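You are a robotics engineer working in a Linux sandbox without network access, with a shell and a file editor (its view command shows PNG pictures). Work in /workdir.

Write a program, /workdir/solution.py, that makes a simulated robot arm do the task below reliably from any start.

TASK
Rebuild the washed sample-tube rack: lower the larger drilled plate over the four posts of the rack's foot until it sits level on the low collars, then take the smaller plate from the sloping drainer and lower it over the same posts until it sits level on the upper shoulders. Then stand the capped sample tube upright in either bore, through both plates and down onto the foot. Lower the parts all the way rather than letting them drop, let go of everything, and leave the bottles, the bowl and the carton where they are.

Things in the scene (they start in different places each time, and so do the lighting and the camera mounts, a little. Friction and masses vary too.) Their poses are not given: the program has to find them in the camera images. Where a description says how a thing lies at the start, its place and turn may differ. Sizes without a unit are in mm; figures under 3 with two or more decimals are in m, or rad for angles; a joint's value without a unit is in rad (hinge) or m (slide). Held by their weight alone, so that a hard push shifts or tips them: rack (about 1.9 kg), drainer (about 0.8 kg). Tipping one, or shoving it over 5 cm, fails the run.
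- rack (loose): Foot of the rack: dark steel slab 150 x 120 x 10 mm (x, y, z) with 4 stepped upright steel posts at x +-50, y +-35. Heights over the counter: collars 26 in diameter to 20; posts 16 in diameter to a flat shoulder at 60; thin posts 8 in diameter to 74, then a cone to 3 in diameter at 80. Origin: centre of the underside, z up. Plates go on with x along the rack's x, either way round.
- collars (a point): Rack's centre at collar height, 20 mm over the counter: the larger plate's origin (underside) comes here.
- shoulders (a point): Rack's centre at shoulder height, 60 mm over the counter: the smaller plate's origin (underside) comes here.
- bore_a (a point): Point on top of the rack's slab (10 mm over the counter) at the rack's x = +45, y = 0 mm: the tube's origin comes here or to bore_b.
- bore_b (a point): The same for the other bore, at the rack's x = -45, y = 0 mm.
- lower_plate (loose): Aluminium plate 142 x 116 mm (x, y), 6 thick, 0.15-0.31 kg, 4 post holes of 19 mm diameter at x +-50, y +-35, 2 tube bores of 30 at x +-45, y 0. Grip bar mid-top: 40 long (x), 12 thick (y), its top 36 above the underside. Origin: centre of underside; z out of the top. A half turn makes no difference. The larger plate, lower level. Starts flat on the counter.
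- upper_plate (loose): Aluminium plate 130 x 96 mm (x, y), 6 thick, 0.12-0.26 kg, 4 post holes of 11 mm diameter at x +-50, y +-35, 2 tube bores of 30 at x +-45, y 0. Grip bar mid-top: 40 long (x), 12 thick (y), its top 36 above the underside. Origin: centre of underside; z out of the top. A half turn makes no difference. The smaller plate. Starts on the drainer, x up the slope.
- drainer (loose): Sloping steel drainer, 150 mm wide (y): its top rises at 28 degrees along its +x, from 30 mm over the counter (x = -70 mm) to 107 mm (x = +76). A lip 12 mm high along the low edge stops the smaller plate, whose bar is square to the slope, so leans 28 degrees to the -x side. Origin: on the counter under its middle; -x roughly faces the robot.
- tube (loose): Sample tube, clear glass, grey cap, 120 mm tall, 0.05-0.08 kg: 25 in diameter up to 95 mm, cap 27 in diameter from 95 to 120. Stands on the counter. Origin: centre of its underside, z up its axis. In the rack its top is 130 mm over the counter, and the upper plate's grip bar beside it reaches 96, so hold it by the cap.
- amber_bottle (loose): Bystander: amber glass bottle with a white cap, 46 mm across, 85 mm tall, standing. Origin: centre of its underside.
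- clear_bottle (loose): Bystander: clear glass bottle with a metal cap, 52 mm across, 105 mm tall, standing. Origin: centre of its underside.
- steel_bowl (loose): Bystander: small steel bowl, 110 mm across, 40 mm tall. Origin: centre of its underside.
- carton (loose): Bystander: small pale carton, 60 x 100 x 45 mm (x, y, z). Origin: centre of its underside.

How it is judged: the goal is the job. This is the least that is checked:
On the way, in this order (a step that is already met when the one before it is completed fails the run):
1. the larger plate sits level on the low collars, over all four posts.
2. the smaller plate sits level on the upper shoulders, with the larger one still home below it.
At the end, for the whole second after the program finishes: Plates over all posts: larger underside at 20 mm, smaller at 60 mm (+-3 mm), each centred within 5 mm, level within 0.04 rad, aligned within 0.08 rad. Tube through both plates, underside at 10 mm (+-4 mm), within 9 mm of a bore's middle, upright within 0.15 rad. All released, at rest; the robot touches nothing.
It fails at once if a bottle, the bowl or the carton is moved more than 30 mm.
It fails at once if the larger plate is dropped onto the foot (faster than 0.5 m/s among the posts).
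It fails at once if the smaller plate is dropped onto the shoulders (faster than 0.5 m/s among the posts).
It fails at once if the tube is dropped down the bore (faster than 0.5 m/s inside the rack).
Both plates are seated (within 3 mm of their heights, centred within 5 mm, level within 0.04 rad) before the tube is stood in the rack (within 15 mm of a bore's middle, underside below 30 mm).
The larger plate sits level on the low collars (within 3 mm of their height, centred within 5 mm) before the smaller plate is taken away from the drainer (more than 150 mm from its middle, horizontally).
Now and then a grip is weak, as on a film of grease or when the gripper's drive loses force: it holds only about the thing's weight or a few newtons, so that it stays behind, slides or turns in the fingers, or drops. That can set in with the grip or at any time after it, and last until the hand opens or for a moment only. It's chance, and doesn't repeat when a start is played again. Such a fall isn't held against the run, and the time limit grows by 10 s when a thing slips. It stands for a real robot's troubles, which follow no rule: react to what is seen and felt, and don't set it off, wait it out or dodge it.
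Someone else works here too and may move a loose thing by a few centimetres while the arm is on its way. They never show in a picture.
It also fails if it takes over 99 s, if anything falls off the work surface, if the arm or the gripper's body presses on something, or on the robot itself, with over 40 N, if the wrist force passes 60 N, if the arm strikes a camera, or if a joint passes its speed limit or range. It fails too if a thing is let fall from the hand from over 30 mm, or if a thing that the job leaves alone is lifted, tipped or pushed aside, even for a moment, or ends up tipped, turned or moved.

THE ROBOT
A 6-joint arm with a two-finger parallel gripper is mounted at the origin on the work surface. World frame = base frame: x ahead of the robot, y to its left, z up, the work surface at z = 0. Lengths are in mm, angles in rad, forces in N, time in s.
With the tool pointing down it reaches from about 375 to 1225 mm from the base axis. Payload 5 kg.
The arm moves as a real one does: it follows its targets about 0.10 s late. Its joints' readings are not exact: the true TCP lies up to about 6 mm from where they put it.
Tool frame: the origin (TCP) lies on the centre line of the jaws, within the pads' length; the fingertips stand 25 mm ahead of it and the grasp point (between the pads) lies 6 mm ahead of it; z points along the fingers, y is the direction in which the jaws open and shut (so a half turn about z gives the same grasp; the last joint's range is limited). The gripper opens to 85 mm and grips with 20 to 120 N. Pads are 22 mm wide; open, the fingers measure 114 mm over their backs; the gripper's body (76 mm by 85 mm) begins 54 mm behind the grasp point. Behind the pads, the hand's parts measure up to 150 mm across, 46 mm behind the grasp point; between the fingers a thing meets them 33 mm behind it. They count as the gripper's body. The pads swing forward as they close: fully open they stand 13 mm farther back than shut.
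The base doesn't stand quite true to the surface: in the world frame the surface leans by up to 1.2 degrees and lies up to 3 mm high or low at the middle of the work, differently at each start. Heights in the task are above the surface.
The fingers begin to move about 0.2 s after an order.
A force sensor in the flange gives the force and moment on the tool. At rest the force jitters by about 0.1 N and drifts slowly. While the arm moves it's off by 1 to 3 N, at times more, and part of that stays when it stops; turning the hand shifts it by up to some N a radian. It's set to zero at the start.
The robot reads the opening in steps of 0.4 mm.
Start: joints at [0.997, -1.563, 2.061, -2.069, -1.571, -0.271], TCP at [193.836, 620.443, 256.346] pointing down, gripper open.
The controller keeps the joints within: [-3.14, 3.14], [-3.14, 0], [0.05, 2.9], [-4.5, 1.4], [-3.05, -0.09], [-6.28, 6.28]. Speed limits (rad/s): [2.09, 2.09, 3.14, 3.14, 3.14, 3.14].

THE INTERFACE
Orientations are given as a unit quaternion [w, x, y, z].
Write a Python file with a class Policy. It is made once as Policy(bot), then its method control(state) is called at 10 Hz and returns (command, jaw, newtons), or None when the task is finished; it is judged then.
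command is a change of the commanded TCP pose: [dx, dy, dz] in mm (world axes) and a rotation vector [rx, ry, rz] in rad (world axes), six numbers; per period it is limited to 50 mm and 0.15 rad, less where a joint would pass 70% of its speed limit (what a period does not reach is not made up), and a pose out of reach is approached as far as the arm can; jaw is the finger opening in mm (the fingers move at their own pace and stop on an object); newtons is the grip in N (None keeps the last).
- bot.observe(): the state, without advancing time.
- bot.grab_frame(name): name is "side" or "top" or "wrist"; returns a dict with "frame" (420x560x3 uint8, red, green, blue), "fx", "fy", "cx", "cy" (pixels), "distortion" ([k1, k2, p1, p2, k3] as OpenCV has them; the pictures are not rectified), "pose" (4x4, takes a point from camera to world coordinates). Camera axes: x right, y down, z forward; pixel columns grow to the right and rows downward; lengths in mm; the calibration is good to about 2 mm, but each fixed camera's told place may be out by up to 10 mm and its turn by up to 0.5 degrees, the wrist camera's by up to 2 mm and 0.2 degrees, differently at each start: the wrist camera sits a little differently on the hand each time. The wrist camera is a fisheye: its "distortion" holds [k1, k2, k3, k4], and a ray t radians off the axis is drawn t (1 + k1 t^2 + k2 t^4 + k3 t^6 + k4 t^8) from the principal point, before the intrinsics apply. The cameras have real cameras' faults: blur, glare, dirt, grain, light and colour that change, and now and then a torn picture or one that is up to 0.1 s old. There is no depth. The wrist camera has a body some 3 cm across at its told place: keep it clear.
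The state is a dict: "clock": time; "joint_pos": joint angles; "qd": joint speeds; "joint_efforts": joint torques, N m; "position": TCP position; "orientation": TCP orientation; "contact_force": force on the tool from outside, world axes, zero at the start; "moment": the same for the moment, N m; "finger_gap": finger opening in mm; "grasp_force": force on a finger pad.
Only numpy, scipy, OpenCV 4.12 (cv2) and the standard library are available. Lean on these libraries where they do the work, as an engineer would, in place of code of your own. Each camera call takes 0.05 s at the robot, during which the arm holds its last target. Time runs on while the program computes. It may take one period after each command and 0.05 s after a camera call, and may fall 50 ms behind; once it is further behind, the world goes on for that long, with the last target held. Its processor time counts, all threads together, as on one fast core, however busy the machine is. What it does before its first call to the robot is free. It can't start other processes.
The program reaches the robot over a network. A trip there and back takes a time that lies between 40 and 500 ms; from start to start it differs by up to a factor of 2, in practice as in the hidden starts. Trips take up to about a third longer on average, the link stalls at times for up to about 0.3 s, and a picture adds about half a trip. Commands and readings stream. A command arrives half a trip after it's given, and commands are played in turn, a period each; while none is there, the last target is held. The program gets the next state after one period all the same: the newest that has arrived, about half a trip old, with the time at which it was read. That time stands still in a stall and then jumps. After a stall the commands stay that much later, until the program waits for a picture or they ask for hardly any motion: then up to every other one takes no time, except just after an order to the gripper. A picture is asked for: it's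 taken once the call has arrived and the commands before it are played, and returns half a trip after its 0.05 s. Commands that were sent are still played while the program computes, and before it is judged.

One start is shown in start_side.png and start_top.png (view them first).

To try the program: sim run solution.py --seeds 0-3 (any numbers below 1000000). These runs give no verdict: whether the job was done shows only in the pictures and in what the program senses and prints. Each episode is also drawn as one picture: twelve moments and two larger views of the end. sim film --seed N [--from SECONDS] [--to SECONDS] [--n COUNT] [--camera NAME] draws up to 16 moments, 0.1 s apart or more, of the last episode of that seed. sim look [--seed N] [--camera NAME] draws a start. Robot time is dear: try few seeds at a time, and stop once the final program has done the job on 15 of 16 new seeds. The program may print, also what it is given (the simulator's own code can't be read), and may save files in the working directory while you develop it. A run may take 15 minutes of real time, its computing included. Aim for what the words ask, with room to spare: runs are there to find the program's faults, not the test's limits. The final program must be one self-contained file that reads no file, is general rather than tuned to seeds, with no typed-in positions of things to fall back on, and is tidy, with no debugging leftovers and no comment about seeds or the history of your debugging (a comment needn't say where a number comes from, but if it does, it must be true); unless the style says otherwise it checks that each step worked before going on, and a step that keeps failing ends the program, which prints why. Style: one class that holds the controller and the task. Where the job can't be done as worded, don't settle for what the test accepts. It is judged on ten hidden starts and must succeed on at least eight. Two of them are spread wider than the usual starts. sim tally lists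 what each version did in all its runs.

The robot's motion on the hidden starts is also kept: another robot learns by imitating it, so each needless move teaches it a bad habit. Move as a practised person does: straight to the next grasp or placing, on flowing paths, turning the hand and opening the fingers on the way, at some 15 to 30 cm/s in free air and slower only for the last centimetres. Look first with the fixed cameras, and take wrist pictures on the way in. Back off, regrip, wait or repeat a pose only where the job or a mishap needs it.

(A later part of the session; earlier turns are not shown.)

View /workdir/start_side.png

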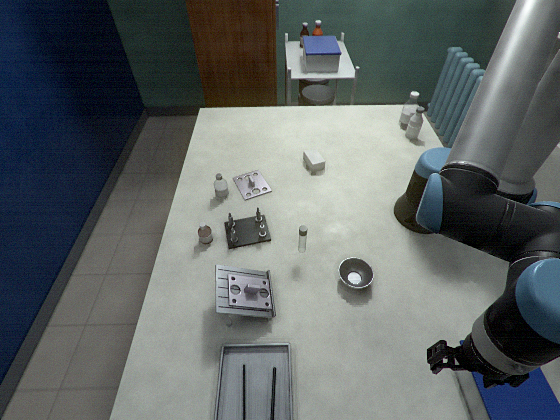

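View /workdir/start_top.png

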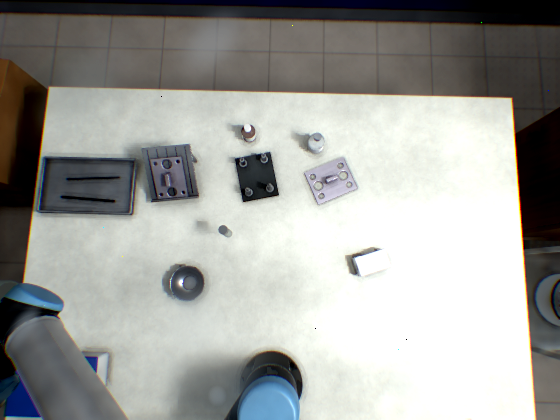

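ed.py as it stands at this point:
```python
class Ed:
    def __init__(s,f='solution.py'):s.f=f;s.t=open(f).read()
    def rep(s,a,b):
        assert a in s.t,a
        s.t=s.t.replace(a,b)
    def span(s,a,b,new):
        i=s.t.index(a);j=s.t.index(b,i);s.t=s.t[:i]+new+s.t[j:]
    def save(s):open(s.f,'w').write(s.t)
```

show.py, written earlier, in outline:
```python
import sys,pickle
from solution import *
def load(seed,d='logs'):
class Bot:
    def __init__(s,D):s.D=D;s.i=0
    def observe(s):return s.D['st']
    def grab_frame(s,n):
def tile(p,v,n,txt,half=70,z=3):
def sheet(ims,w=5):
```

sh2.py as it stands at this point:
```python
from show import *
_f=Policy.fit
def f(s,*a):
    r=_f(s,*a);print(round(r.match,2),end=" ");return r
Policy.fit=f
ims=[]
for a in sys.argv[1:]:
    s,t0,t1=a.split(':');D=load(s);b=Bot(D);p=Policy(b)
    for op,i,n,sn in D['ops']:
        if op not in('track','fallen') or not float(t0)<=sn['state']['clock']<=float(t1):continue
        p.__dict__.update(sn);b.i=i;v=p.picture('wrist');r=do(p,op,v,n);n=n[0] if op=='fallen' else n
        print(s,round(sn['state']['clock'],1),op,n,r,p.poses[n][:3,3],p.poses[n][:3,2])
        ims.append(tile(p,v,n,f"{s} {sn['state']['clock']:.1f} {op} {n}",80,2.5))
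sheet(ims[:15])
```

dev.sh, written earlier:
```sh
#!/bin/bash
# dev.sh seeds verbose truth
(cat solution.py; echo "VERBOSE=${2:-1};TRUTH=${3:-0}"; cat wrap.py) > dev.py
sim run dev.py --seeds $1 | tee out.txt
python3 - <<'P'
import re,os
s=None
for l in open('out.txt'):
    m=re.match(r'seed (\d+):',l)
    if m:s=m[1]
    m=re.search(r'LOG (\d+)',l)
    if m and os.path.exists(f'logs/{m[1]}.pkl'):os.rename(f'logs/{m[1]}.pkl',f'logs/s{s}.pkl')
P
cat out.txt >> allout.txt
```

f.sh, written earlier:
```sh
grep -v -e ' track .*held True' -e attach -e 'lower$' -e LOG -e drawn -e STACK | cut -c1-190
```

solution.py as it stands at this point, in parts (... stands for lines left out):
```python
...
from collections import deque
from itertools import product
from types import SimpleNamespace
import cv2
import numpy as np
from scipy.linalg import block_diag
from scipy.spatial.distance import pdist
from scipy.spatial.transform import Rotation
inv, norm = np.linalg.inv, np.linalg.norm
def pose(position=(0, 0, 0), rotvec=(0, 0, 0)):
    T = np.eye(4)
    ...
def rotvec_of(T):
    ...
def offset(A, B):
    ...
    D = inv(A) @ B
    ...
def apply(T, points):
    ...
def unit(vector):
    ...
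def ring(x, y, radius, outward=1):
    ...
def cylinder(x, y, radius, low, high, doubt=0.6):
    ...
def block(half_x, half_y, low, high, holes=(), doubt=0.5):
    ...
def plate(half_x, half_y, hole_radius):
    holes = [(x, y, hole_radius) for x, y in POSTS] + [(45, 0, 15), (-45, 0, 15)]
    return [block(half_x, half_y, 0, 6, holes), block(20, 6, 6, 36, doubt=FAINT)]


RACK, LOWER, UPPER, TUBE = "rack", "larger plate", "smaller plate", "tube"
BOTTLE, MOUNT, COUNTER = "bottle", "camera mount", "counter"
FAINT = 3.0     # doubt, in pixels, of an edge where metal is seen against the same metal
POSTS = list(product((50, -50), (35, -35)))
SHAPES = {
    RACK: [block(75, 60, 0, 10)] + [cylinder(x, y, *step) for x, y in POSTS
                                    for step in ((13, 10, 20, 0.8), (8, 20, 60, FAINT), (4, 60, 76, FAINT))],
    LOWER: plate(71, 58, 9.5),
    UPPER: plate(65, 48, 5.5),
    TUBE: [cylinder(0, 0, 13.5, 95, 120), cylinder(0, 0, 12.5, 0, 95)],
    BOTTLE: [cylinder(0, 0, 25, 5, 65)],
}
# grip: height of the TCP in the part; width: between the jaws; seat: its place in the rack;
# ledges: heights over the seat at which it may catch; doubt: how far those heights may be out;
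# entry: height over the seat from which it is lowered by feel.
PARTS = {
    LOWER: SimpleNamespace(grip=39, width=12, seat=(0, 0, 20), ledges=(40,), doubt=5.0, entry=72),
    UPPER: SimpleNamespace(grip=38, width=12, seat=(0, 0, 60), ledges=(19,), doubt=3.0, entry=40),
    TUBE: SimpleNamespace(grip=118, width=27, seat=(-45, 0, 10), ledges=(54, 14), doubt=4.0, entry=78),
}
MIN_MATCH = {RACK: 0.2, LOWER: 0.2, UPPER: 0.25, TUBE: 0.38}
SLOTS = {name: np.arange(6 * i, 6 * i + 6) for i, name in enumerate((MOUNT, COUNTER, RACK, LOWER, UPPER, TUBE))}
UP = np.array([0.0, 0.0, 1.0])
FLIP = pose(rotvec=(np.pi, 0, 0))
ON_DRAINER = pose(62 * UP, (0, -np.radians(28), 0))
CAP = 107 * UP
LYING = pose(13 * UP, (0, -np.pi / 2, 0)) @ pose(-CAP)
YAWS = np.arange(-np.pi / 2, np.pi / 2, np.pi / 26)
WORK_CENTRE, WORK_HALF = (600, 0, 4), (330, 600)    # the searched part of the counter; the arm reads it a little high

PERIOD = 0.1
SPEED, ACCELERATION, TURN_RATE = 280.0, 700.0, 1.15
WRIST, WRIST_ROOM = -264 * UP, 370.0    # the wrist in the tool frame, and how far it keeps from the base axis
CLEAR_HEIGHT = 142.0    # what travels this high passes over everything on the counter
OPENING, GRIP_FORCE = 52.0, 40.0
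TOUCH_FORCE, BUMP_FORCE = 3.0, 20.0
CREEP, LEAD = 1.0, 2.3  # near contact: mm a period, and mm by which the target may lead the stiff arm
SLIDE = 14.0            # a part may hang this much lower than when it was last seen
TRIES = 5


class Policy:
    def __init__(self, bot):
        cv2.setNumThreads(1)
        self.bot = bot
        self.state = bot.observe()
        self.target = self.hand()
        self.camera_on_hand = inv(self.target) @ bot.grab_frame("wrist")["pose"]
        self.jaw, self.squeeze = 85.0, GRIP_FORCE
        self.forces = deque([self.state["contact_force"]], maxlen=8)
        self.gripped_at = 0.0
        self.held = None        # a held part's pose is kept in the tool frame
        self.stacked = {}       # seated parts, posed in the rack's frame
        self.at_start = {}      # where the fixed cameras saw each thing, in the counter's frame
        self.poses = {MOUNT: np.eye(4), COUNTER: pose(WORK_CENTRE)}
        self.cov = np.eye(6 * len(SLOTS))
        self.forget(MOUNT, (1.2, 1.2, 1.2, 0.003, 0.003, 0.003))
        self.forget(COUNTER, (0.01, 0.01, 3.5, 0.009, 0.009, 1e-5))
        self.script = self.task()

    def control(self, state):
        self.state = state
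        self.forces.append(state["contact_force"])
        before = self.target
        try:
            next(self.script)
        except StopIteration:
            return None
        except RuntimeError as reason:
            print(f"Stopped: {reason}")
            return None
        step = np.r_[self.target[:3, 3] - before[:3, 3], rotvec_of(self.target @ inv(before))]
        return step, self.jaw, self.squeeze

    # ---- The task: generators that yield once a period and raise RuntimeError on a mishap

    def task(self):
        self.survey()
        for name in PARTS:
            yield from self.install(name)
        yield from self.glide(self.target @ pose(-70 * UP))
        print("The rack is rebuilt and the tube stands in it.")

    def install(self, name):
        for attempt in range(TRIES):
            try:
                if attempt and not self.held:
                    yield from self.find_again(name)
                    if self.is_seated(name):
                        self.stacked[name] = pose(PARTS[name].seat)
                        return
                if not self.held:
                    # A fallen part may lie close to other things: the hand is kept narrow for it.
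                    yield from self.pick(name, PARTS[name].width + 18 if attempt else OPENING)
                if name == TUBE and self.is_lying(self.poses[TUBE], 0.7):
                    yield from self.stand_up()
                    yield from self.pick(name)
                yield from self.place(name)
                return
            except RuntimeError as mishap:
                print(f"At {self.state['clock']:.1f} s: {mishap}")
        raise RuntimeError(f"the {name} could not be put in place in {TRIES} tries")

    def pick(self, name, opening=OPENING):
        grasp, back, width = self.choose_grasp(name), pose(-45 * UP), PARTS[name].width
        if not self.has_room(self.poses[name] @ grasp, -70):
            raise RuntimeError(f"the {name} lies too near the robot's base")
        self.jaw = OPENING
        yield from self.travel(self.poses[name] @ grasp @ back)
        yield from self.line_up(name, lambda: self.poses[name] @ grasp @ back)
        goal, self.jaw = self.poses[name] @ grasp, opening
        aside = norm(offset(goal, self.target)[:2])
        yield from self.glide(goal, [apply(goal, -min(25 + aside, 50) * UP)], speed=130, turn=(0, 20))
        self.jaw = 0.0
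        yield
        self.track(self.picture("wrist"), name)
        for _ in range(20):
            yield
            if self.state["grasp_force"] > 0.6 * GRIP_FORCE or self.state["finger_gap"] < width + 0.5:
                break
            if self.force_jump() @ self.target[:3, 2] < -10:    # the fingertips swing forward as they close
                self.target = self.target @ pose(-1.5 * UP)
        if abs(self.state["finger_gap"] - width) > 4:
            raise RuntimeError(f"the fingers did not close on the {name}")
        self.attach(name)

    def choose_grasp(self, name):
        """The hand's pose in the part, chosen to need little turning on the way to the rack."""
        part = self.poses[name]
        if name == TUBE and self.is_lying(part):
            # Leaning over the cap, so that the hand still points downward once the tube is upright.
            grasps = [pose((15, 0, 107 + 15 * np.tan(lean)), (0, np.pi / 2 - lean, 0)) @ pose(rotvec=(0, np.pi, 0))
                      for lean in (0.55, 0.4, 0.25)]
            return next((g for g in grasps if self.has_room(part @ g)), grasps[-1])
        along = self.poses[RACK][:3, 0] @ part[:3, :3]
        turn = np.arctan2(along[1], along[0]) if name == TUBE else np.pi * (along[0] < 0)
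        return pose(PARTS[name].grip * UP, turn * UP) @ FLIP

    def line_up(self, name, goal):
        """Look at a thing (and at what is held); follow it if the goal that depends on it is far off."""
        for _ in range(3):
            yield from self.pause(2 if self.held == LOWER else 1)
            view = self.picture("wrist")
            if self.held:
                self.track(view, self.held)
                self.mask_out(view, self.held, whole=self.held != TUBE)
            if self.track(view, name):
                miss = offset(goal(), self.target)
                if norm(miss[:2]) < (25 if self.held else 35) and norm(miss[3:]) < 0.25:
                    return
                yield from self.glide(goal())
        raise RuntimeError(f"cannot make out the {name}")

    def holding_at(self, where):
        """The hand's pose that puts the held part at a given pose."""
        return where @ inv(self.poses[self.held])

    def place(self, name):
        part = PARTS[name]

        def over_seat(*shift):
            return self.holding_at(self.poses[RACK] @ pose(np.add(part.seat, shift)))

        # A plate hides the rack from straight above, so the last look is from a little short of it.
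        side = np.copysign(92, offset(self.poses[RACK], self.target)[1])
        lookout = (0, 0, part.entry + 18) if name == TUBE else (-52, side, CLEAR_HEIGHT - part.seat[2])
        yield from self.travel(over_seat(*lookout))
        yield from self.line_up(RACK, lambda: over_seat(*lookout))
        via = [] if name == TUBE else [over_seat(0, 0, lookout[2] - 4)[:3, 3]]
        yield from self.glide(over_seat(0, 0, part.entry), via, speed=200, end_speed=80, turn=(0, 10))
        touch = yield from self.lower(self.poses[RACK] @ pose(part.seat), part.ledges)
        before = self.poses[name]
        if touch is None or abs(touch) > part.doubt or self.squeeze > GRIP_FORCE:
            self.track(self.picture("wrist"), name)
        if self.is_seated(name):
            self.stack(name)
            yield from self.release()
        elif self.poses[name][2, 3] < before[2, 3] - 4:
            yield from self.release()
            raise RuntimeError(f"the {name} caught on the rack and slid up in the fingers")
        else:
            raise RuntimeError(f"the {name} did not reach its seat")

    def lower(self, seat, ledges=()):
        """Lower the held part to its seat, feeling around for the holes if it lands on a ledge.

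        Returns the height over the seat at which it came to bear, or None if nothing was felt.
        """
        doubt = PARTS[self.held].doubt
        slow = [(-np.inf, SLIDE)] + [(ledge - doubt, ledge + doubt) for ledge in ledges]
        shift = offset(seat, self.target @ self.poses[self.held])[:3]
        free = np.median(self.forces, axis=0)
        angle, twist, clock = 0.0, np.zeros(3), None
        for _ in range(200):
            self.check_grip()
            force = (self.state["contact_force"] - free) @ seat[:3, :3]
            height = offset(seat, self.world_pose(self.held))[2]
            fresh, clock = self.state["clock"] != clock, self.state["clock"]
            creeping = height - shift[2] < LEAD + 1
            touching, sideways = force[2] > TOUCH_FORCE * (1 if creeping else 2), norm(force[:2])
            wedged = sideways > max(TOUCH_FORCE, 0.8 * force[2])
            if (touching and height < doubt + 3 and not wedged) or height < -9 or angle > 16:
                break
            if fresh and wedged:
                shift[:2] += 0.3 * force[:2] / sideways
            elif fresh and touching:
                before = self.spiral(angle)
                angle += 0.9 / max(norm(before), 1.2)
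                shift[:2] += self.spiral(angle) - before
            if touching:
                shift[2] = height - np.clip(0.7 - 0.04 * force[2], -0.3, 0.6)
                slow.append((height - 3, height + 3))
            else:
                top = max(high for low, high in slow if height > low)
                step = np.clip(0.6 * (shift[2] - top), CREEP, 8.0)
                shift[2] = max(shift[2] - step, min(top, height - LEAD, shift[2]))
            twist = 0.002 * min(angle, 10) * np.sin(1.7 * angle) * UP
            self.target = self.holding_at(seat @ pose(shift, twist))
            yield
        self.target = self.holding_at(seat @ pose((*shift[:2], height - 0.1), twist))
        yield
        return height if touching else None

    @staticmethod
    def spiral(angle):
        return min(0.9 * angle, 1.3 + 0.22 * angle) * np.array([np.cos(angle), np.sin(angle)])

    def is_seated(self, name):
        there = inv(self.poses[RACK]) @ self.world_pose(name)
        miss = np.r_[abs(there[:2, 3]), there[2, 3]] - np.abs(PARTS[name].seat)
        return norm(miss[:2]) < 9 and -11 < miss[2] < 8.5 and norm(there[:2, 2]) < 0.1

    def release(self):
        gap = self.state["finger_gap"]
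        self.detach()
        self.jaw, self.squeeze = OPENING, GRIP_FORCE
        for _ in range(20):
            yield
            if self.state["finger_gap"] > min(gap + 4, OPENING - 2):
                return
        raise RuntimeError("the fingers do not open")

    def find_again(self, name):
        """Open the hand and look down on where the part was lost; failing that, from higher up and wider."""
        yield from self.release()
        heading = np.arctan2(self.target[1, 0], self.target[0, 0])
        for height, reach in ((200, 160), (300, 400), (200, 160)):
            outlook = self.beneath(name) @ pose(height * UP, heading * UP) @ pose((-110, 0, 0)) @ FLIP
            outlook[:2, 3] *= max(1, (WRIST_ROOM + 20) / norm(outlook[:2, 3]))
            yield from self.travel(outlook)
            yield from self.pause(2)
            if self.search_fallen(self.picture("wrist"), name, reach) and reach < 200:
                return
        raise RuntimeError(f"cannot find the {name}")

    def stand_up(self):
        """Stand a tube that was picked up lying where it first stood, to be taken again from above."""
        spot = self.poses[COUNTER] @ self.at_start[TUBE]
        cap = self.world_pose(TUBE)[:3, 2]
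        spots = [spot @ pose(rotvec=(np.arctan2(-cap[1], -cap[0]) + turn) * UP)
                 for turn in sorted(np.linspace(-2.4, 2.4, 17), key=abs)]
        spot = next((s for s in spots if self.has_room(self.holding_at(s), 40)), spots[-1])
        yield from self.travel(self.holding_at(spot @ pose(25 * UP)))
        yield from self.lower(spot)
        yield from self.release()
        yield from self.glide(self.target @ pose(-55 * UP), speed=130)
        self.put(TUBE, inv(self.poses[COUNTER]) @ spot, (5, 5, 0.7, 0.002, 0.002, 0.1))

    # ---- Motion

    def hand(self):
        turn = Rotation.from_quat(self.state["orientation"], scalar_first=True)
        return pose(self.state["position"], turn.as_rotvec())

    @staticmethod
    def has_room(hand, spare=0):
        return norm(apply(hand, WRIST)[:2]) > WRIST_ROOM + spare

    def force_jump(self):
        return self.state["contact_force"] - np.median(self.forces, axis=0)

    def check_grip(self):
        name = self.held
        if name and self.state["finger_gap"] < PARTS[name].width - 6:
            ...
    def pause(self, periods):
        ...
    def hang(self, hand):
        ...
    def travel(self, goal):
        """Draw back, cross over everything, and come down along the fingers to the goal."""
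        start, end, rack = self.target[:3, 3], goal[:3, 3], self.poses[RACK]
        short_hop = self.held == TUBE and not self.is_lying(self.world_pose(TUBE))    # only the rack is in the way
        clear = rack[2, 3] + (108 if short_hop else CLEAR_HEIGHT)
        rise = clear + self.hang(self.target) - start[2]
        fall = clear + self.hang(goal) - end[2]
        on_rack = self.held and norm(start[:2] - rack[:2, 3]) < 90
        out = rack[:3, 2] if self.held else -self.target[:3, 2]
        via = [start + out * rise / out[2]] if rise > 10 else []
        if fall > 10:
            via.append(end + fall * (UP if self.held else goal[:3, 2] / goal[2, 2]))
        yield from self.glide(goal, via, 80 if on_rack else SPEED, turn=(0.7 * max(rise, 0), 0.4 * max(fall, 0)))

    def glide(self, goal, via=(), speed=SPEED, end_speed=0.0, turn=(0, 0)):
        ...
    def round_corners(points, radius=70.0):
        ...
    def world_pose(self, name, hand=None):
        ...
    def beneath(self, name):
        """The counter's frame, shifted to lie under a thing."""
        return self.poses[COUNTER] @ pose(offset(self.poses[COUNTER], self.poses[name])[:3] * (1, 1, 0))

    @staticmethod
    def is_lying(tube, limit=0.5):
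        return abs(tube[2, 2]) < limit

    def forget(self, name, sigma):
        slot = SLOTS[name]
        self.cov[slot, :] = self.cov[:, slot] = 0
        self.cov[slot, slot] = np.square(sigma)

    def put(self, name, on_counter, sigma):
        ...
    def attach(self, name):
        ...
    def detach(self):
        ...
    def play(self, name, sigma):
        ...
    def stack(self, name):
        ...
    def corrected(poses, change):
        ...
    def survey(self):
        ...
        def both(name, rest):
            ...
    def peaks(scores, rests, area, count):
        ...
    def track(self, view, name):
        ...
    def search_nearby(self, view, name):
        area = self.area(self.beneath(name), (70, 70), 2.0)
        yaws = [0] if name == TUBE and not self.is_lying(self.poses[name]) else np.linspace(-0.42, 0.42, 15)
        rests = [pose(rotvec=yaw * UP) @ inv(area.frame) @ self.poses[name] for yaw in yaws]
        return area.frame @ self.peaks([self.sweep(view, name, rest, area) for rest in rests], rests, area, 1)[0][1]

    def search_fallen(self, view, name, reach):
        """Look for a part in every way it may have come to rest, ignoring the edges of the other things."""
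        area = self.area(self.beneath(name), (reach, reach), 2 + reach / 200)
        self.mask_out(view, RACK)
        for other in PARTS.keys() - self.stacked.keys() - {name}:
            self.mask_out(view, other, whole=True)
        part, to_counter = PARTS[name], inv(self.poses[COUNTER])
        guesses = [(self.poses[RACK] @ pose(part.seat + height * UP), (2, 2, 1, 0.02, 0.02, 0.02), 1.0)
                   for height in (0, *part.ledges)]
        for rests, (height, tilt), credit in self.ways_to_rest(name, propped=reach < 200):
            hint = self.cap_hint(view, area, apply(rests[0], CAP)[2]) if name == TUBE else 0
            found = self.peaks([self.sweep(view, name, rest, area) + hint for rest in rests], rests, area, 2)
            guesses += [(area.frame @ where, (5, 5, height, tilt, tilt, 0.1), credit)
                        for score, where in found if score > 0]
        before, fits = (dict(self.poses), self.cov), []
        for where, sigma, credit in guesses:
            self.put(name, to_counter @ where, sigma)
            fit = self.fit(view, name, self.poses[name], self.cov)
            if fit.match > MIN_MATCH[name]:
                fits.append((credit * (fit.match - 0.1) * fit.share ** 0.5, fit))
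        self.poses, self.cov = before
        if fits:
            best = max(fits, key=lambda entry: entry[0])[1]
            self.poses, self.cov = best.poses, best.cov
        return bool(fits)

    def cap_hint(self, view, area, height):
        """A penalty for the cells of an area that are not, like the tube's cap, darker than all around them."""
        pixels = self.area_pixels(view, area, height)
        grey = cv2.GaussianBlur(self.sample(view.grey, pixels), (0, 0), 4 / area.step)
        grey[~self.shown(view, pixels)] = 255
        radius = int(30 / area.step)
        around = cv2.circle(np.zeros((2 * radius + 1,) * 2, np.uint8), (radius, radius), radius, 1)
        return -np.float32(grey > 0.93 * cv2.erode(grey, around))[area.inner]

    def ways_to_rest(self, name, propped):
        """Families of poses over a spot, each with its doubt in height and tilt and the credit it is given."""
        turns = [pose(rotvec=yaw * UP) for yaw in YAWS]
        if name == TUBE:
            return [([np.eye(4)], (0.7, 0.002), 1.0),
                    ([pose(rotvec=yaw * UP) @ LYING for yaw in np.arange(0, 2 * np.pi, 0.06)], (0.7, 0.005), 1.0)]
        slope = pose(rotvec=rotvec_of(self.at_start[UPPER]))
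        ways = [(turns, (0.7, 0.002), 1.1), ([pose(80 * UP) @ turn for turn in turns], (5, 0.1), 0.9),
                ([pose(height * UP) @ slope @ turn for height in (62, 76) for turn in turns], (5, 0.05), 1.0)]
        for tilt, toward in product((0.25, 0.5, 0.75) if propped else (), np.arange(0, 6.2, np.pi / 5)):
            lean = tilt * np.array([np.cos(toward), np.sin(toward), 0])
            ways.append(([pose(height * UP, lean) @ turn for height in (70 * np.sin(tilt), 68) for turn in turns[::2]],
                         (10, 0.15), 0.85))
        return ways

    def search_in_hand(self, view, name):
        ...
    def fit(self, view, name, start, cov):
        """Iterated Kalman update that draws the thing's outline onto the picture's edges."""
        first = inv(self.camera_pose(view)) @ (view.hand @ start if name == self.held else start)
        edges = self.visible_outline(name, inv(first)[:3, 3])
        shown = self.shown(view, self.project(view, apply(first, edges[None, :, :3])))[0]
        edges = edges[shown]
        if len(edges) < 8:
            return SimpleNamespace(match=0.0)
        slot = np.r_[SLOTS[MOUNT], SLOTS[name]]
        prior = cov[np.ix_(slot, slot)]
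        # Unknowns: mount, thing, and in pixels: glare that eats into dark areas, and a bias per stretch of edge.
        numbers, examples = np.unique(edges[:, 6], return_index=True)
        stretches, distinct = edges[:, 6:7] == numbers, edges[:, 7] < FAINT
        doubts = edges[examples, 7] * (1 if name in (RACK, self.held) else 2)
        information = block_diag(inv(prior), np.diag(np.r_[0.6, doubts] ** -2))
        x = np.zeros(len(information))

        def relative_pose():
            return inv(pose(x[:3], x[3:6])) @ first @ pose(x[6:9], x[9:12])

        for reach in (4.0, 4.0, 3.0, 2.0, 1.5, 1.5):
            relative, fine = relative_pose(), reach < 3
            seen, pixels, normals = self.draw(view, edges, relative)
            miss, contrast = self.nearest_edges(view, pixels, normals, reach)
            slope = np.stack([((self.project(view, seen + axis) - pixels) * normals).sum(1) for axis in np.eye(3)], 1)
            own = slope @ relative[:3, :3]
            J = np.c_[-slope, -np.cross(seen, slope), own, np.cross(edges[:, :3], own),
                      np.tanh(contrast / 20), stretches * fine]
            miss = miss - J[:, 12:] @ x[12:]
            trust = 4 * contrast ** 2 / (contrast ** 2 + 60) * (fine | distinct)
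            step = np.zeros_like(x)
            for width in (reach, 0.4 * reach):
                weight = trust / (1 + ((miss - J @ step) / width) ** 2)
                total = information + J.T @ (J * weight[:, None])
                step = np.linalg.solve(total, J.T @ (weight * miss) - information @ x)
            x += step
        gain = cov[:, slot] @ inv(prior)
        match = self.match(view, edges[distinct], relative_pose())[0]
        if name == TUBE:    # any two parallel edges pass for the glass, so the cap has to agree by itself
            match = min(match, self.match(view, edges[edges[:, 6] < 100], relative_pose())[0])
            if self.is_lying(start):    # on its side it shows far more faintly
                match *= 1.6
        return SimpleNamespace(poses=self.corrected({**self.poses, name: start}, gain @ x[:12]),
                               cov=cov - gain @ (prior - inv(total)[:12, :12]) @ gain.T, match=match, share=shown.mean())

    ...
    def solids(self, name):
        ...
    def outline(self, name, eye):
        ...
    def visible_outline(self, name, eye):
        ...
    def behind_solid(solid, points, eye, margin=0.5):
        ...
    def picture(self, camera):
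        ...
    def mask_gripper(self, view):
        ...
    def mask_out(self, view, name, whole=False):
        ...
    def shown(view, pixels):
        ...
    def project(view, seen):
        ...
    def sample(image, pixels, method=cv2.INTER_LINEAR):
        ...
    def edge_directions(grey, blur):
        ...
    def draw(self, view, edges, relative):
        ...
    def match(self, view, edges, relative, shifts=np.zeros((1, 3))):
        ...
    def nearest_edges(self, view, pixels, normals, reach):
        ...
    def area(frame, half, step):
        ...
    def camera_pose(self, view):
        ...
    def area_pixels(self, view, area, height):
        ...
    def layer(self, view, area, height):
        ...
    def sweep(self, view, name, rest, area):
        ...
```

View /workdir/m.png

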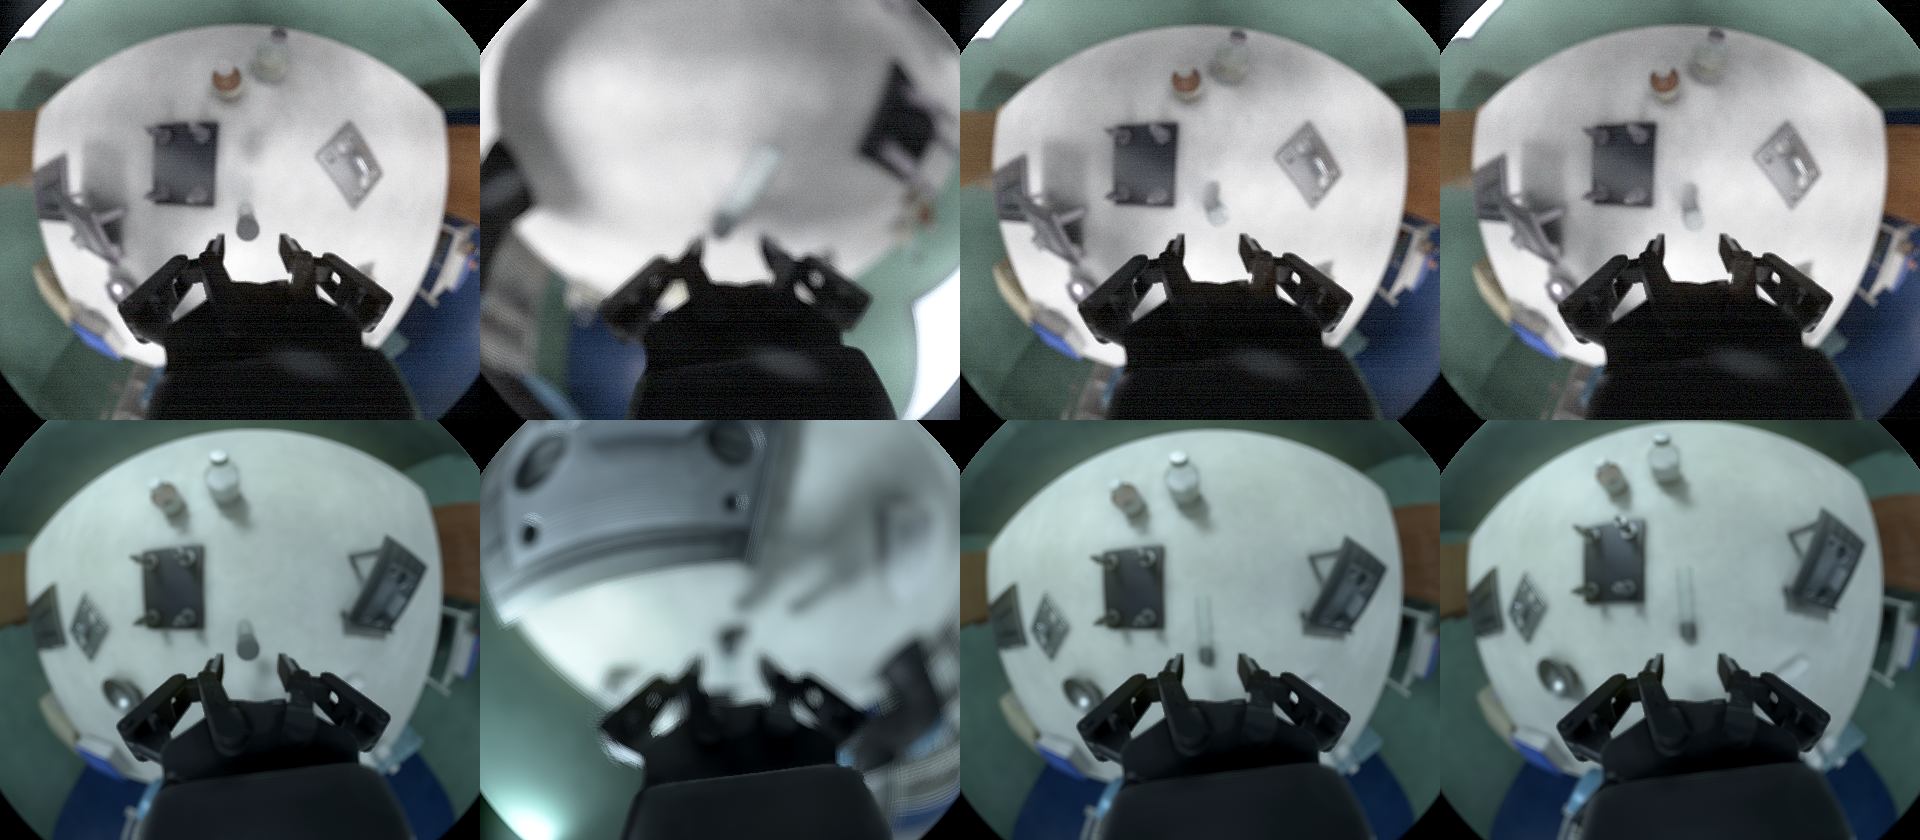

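```bash
cd /workdir; cp wrap0.py wrap.py; cp solution.py old2.py; python3 - <<'E'
from ed import Ed
e=Ed()
e.span("                if name == TUBE and self.is_lying","                yield from self.place","")
e.rep("def pick(self, name, opening=OPENING)","def pick(self, name, opening)")
e.span("        part = self.poses[name]\n        if name == TUBE and self.is_lying","        turn = np.arctan2","        along = self.poses[RACK][:3, 0] @ self.poses[name][:3, :3]\n")
e.span("    def stand_up","    # ---- Motion","")
e.span("    @staticmethod\n    def has_room","    def force_jump","")
e.rep("if not self.has_room(self.poses[name] @ grasp, -70):","if norm(apply(self.poses[name] @ grasp, WRIST)[:2]) < WRIST_ROOM:")
e.rep("WRIST_ROOM = -264 * UP, 370.0 ","WRIST_ROOM = -264 * UP, 270.0 ")
e.rep("(WRIST_ROOM + 20) / norm","NEAREST / norm")
e.rep("CLEAR_HEIGHT = 142.0","NEAREST = 390.0         # from the base axis, when there is a choice\nCLEAR_HEIGHT = 142.0")
e.span("        short_hop =","        rise =","        clear = rack[2, 3] + (108 if self.held == TUBE else CLEAR_HEIGHT)   # the tube has only the rack to clear\n")
e.span("    @staticmethod\n    def is_lying","    def forget","")
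e.rep("if name == TUBE and not self.is_lying(self.poses[name]) else","if name == TUBE else")
e.span("            hint = self.cap_hint","        before, fits",'''            found = self.peaks([self.sweep(view, name, rest, area) for rest in rests], rests, area, 2)
            guesses += [(area.frame @ where, (5, 5, height, tilt, tilt, 0.1), credit) for _, where in found]
''')
e.span("    def cap_hint","    def ways_to_rest","")
e.span("        turns = [pose(rotvec=yaw * UP) for yaw in YAWS]\n        if name == TUBE","        slope = pose(rotvec=rotvec_of",'''        if name == TUBE:
            return [([np.eye(4)], (0.7, 0.002), 1.0)]
        turns = [pose(rotvec=yaw * UP) for yaw in YAWS]
''')
e.span("            if self.is_lying(start)","        return SimpleNamespace(poses=self.corr","")
e.span("CAP = 107","YAWS =","")
e.rep("        for height, reach in ((200, 160), (300, 400), (200, 160)):","        near, wide = (200, 160), (300, 400)\n        for height, reach in (near, near) if name == TUBE else (near, wide, near):")
e.rep('raise RuntimeError(f"cannot find the {name}")','raise RuntimeError(f"cannot find the {name} right way up")')
e.save()
E
grep -n "is_lying\|has_room" solution.py; ./dev.sh 30-37 0 0 | sh f.sh
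```

```text
seed 30: ran (38.24 s, 0.55 s of it while the program computed)
  peaks (forces smoothed over 0.04 s; joint_speed as a share of its limit): {'wrist_N': 48.24, 'joint_speed': 0.41}
  printed:
    15.7 lowered in 5.2 spiral 0 touch -1.3
    25.5 lowered in 3.5 spiral 0 touch 2.3
    35.7 lowered in 5.5 spiral 0 touch -0.6
    The rack is rebuilt and the tube stands in it.
seed 31: stopped at 29.78 s: the force at the wrist passed 60 N (29.78 s, 0.62 s of it while the program computed)
  peaks (forces smoothed over 0.04 s; joint_speed as a share of its limit): {'wrist_N': 61.23, 'joint_speed': 0.47}; upsets: ['lower_plate was moved 18 mm at 3.2 s']
  printed:
    13.7 lowered in 5.1 spiral 0 touch 5.2
    23.4 lowered in 3.3 spiral 0 touch 1.8
seed 32: ran (37.68 s, 0.56 s of it while the program computed)
  peaks (forces smoothed over 0.04 s; joint_speed as a share of its limit): {'wrist_N': 24.74, 'joint_speed': 0.48}
  printed:
    14.8 lowered in 4.8 spiral 0 touch -1.2
    24.2 lowered in 3.4 spiral 0 touch 0.8
    35.2 lowered in 5.3 spiral 0 touch -1.4
    The rack is rebuilt and the tube stands in it.
seed 33: ran (34.58 s, 0.55 s of it while the program computed)
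  peaks (forces smoothed over 0.04 s; joint_speed as a share of its limit): {'wrist_N': 24.85, 'joint_speed': 0.32}; upsets: ['lower_plate was moved 18 mm at 2.6 s']
  printed:
    9.5 WEAK larger plate 23.41617912054062
    11.9 lowered in 3.9 spiral 0.8 touch 4.4
    22.6 lowered in 3.4 spiral 0 touch -2.2
    32.0 lowered in 4.8 spiral 0 touch -2.0
    The rack is rebuilt and the tube stands in it.
seed 34: ran (37.13 s, 0.53 s of it while the program computed)
  peaks (forces smoothed over 0.04 s; joint_speed as a share of its limit): {'wrist_N': 42.99, 'joint_speed': 0.44}
  printed:
    14.4 lowered in 4.8 spiral 0 touch -2.7
    24.8 lowered in 3.4 spiral 0 touch 2.0
    34.6 lowered in 5.3 spiral 0 touch -2.2
    The rack is rebuilt and the tube stands in it.
seed 35: ran (36.46 s, 0.54 s of it while the program computed)
  peaks (forces smoothed over 0.04 s; joint_speed as a share of its limit): {'wrist_N': 19.42, 'joint_speed': 0.36}; upsets: ['lower_plate was moved 22 mm at 3.7 s']
  printed:
    13.3 lowered in 4.1 spiral 0 touch -0.3
    23.6 lowered in 3.1 spiral 0 touch 0.1
    26.8 WEAK tube 19.075639843940735
    33.8 lowered in 5.7 spiral 0 touch None
    The rack is rebuilt and the tube stands in it.
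seed 36: ran (33.84 s, 0.56 s of it while the program computed)
  peaks (forces smoothed over 0.04 s; joint_speed as a share of its limit): {'wrist_N': 28.21, 'joint_speed': 0.47}
  printed:
    13.1 lowered in 4.4 spiral 0 touch -0.0
    22.3 lowered in 3.3 spiral 0 touch -0.1
    31.4 lowered in 4.4 spiral 0 touch 0.5
    The rack is rebuilt and the tube stands in it.
seed 37: ran (33.81 s, 0.55 s of it while the program computed)
  peaks (forces smoothed over 0.04 s; joint_speed as a share of its limit): {'wrist_N': 19.07, 'joint_speed': 0.48}
  printed:
    12.0 lowered in 4.0 spiral 0 touch 3.3
    21.5 lowered in 3.2 spiral 0 touch 0.6
    30.2 WEAK tube 6.480618864297867
    31.2 lowered in 4.7 spiral 0 touch -0.2
    The rack is rebuilt and the tube stands in it.
8 run
```

```bash
cd /workdir; cat > pk.py <<'E'
from show import *
for s in sys.argv[1:]:
    D=load(s);L=D['log'];F=np.array([norm(l[0]['contact_force']) for l in L]);i=F.argmax() if s!='31' else len(L)-1
    print('seed',s);t=L[i][0]['clock']
    for n in D['notes']:
        if t-7<float(n.split()[0])<t+2:print(n[:170])
    for st,t,j,h in L[i-(22 if s=='31' else 8):i+5]:print(f"{st['clock']:.2f}",t[:3,3],st['position']-t[:3,3],st['contact_force'].round(1),round(st['finger_gap'],1),round(st['grasp_force']),j)
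E
python3 pk.py 31 30 34; python3 sh2.py 31:8:40 35:26:40 >/dev/null
```

View /workdir/m.png

```text
seed 31
23.4 lowered in 3.3 spiral 0 touch 1.8
23.4 STACK smaller plate [0.06 0.02 1.28] [-0.01 -0.01  0.  ] mount [-1.9   1.1  -0.88] [-0.12  0.04 -0.13] counter 10.3 [ 0.49 -0.23 -0.  ]
25.4 track tube  True [0.59 0.59] [-7.36  0.96 -0.33] [-0.08  0.03 -4.33] 0.02s
26.3 track tube  True [0.56 0.57] [ 0.29 -0.12 -0.81] [-0.06 -0.11 -4.36] 0.03s
26.7 attach tube [  0.06   0.   118.99] 25.631999999999998
28.4 track tube held False [0.3  0.24] [0. 0. 0.] [0. 0. 0.] 0.01s
28.4 track rack  True [0.44 0.44] [ 0.28 -0.61  0.16] [ 0.   -0.07  0.12] 0.06s
28.9 lower
27.25 [439.97 -77.97 226.18] [-22.97  11.41 -69.92] [-1.3 -3.  -2.6] 25.6 39 0.0
27.34 [463.05 -88.8  235.23] [-44.94  21.59 -58.94] [-1.8 -2.3 -3. ] 25.6 39 0.0
27.45 [ 487.69 -100.28  236.42] [-62.62  29.53 -33.44] [-1.6 -1.9 -1.2] 25.6 39 0.0
27.55 [ 512.4  -111.78  236.11] [-72.22  33.75 -13.03] [-1.  -2.5  0.7] 25.6 39 0.0
27.65 [ 537.11 -123.27  235.8 ] [-75.28  35.    -2.05] [-0.2 -3.5  0.6] 25.6 39 0.0
27.75 [ 561.77 -134.75  235.49] [-75.94  35.25   1.02] [ 0.2 -2.   0.3] 25.6 39 0.0
27.85 [ 582.82 -144.54  235.23] [-72.46  33.63   1.27] [ 0.1 -3.5  0.5] 25.6 39 0.0
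27.94 [ 597.84 -151.53  235.04] [-64.87  30.08   1.16] [-3.  -0.7  6.9] 25.6 40 0.0
28.04 [ 606.84 -155.72  234.93] [-49.47  22.84   1.16] [-0.8 -1.3  4.2] 25.6 40 0.0
28.15 [ 609.87 -157.13  234.89] [-29.66  13.66   0.73] [-1.5 -3.   3.7] 25.6 40 0.0
28.24 [ 609.87 -157.13  234.89] [-15.32   7.01   0.43] [-3.1 -1.7  6.3] 25.6 40 0.0
28.35 [ 609.89 -157.2   232.58] [-4.76  2.19  2.47] [-0.2 -2.   5.9] 25.6 40 0.0
28.68 [ 609.94 -157.43  225.63] [ 0.35  0.04 10.01] [-1.1 -1.7  9.5] 25.6 40 0.0
28.77 [ 610.01 -157.72  217.  ] [ 0.39  0.25 18.35] [-0.7 -1.7 13.4] 25.6 41 0.0
28.88 [ 610.38 -157.38  233.23] [ 0.65 -0.55  0.09] [ 2.4 -2.8 21.9] 25.6 42 0.0
28.98 [ 610.04 -156.44  226.76] [ 1.31 -1.76  0.45] [ 1.  -2.4 12.7] 25.6 41 0.0
29.07 [ 610.11 -156.38  218.76] [-0.07 -1.21  2.76] [-0.1 -2.6 -4.8] 25.6 39 0.0
29.17 [ 610.11 -156.38  218.76] [ 0.27 -1.01 10.66] [-1.2 -3.  10.6] 25.6 40 0.0
29.27 [ 610.35 -156.56  218.76] [ 0.65 -0.65  9.63] [ 2.1 -4.   9.8] 25.6 40 0.0
29.37 [ 610.41 -156.5   210.76] [ 0.15 -0.16 10.81] [ 0.4 -2.5  3.4] 25.6 40 0.0
29.47 [ 610.47 -156.44  202.76] [-0.14 -0.04 16.54] [ 1.  -1.7  5.9] 25.6 40 0.0
29.57 [ 610.5  -156.42  199.31] [ 0.35 -0.31 18.99] [ 0.7 -1.4  8.6] 25.6 40 0.0
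29.67 [ 609.29 -156.39  214.37] [ 2.77 -0.87 -0.29] [ 2.1  2.3 42.3] 25.6 44 0.0
seed 30
9.3 track larger plate held True [0.5  0.51] [-1.48  0.01 -1.19] [ 0.06 -0.27  0.02] 0.02s
9.3 track rack  True [0.6 0.6] [14.89  5.06 -0.36] [-0.03  0.07  2.54] 0.03s
10.5 lower
15.7 lowered in 5.2 spiral 0 touch -1.3
15.7 STACK larger plate [ 0.85 -0.27 -1.48] [-0.04 -0.1   0.  ] mount [-0.38 -0.75 -1.17] [-0.09  0.05  0.05] counter 6.0 [-0.76 -0.6  -0.  ]
14.97 [497.31  26.99  65.94] [-0.15  0.07  2.3 ] [ 2.2  0.3 -1.7] 11.0 41 0.0
15.11 [497.32  26.98  64.94] [-0.15  0.07  2.21] [ 1.7  0.4 -1.7] 11.0 41 0.0
15.21 [497.32  26.97  64.2 ] [-0.16  0.07  2.3 ] [ 1.9  0.2 -2. ] 11.0 41 0.0
15.31 [497.33  26.96  63.63] [-0.15  0.07  2.3 ] [ 1.7  0.2 -1.8] 11.0 41 0.0
15.41 [497.34  26.95  62.79] [-0.14  0.07  2.3 ] [ 1.7  0.2 -1.9] 11.0 41 0.0
15.51 [497.35  26.94  62.03] [-0.13  0.06  2.3 ] [ 0.9 -0.1  0.2] 11.0 41 0.0
15.61 [497.33  26.96  63.78] [ 0.15 -0.03  0.1 ] [-2.3  0.9 13.2] 11.0 43 0.0
15.71 [497.33  26.96  63.78] [ 0.79 -0.21 -0.05] [-12.2   4.2  39.1] 11.0 46 52.0
15.81 [497.33  26.96  63.78] [ 1.3  -0.34 -0.07] [-11.8   4.4  41.7] 11.0 47 52.0
15.91 [497.33  26.96  63.78] [ 0.71 -0.17  0.17] [ 2.6 -0.2  3. ] 11.0 41 52.0
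16.00 [497.33  26.96  63.78] [ 0.39 -0.09  0.25] [2.4 0.3 2.2] 11.0 41 52.0
16.11 [497.32  27.01  66.98] [ 0.12 -0.07 -3.11] [ 1.5  0.4 -0.4] 19.2 0 52.0
16.21 [497.29  27.14  76.46] [  0.05  -0.19 -12.67] [2.1 0.4 0.1] 34.2 0 52.0
seed 34
8.5 track larger plate held True [0.53 0.53] [ 1.06  0.03 -0.45] [ 0.04 -0.33  0.  ] 0.02s
8.5 track rack  True [0.56 0.56] [5.79 6.01 2.21] [ 0.36 -0.03 -2.54] 0.04s
9.6 lower
14.4 lowered in 4.8 spiral 0 touch -2.7
14.4 STACK larger plate [ 1.22 -0.36 -2.89] [-0.05 -0.15  0.01] mount [ 0.18  0.66 -0.34] [-0.02  0.07  0.01] counter 4.2 [ 0.37  0.18 -0.  ]
13.62 [491.61  48.13  65.32] [-0.14  0.02  2.3 ] [ 0.4  0.7 -1.7] 11.0 41 0.0
13.72 [491.61  48.13  64.43] [-0.14  0.02  2.3 ] [ 0.3  0.8 -2.1] 11.0 41 0.0
13.82 [491.61  48.14  63.59] [-0.14  0.02  2.3 ] [ 0.2  0.5 -2.1] 11.0 41 0.0
13.92 [491.61  48.14  62.74] [-0.14  0.02  2.3 ] [ 0.6  0.9 -2.1] 11.0 41 0.0
14.02 [491.61  48.15  61.87] [-0.14  0.02  2.3 ] [ 0.2  1.2 -2.6] 11.0 41 0.0
14.12 [491.6   48.16  61.03] [-0.14  0.02  2.3 ] [ 0.2  1.1 -2.1] 11.0 41 0.0
14.22 [491.6   48.16  60.21] [-0.09  0.01  2.3 ] [-0.3  0.6  0.7] 11.0 41 0.0
14.31 [491.61  48.15  62.  ] [ 0.37 -0.09  0.1 ] [-3.   1.3 17.1] 11.0 44 0.0
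14.42 [491.61  48.15  62.  ] [ 1.14 -0.24 -0.08] [-10.9   3.5  42.3] 11.0 47 52.0
14.52 [491.61  48.15  62.  ] [ 1.38 -0.29  0.1 ] [ 2.6  2.3 10.8] 11.0 43 52.0
14.62 [491.61  48.15  62.  ] [ 0.5  -0.12  0.21] [1.1 0.5 2.5] 11.0 42 52.0
14.72 [491.61  48.15  62.  ] [ 0.35 -0.09  0.24] [0.8 1.  1.7] 11.7 21 52.0
14.82 [491.62  48.13  65.58] [ 0.02  0.02 -3.54] [ 0.4  0.8 -0.1] 25.6 0 52.0
```

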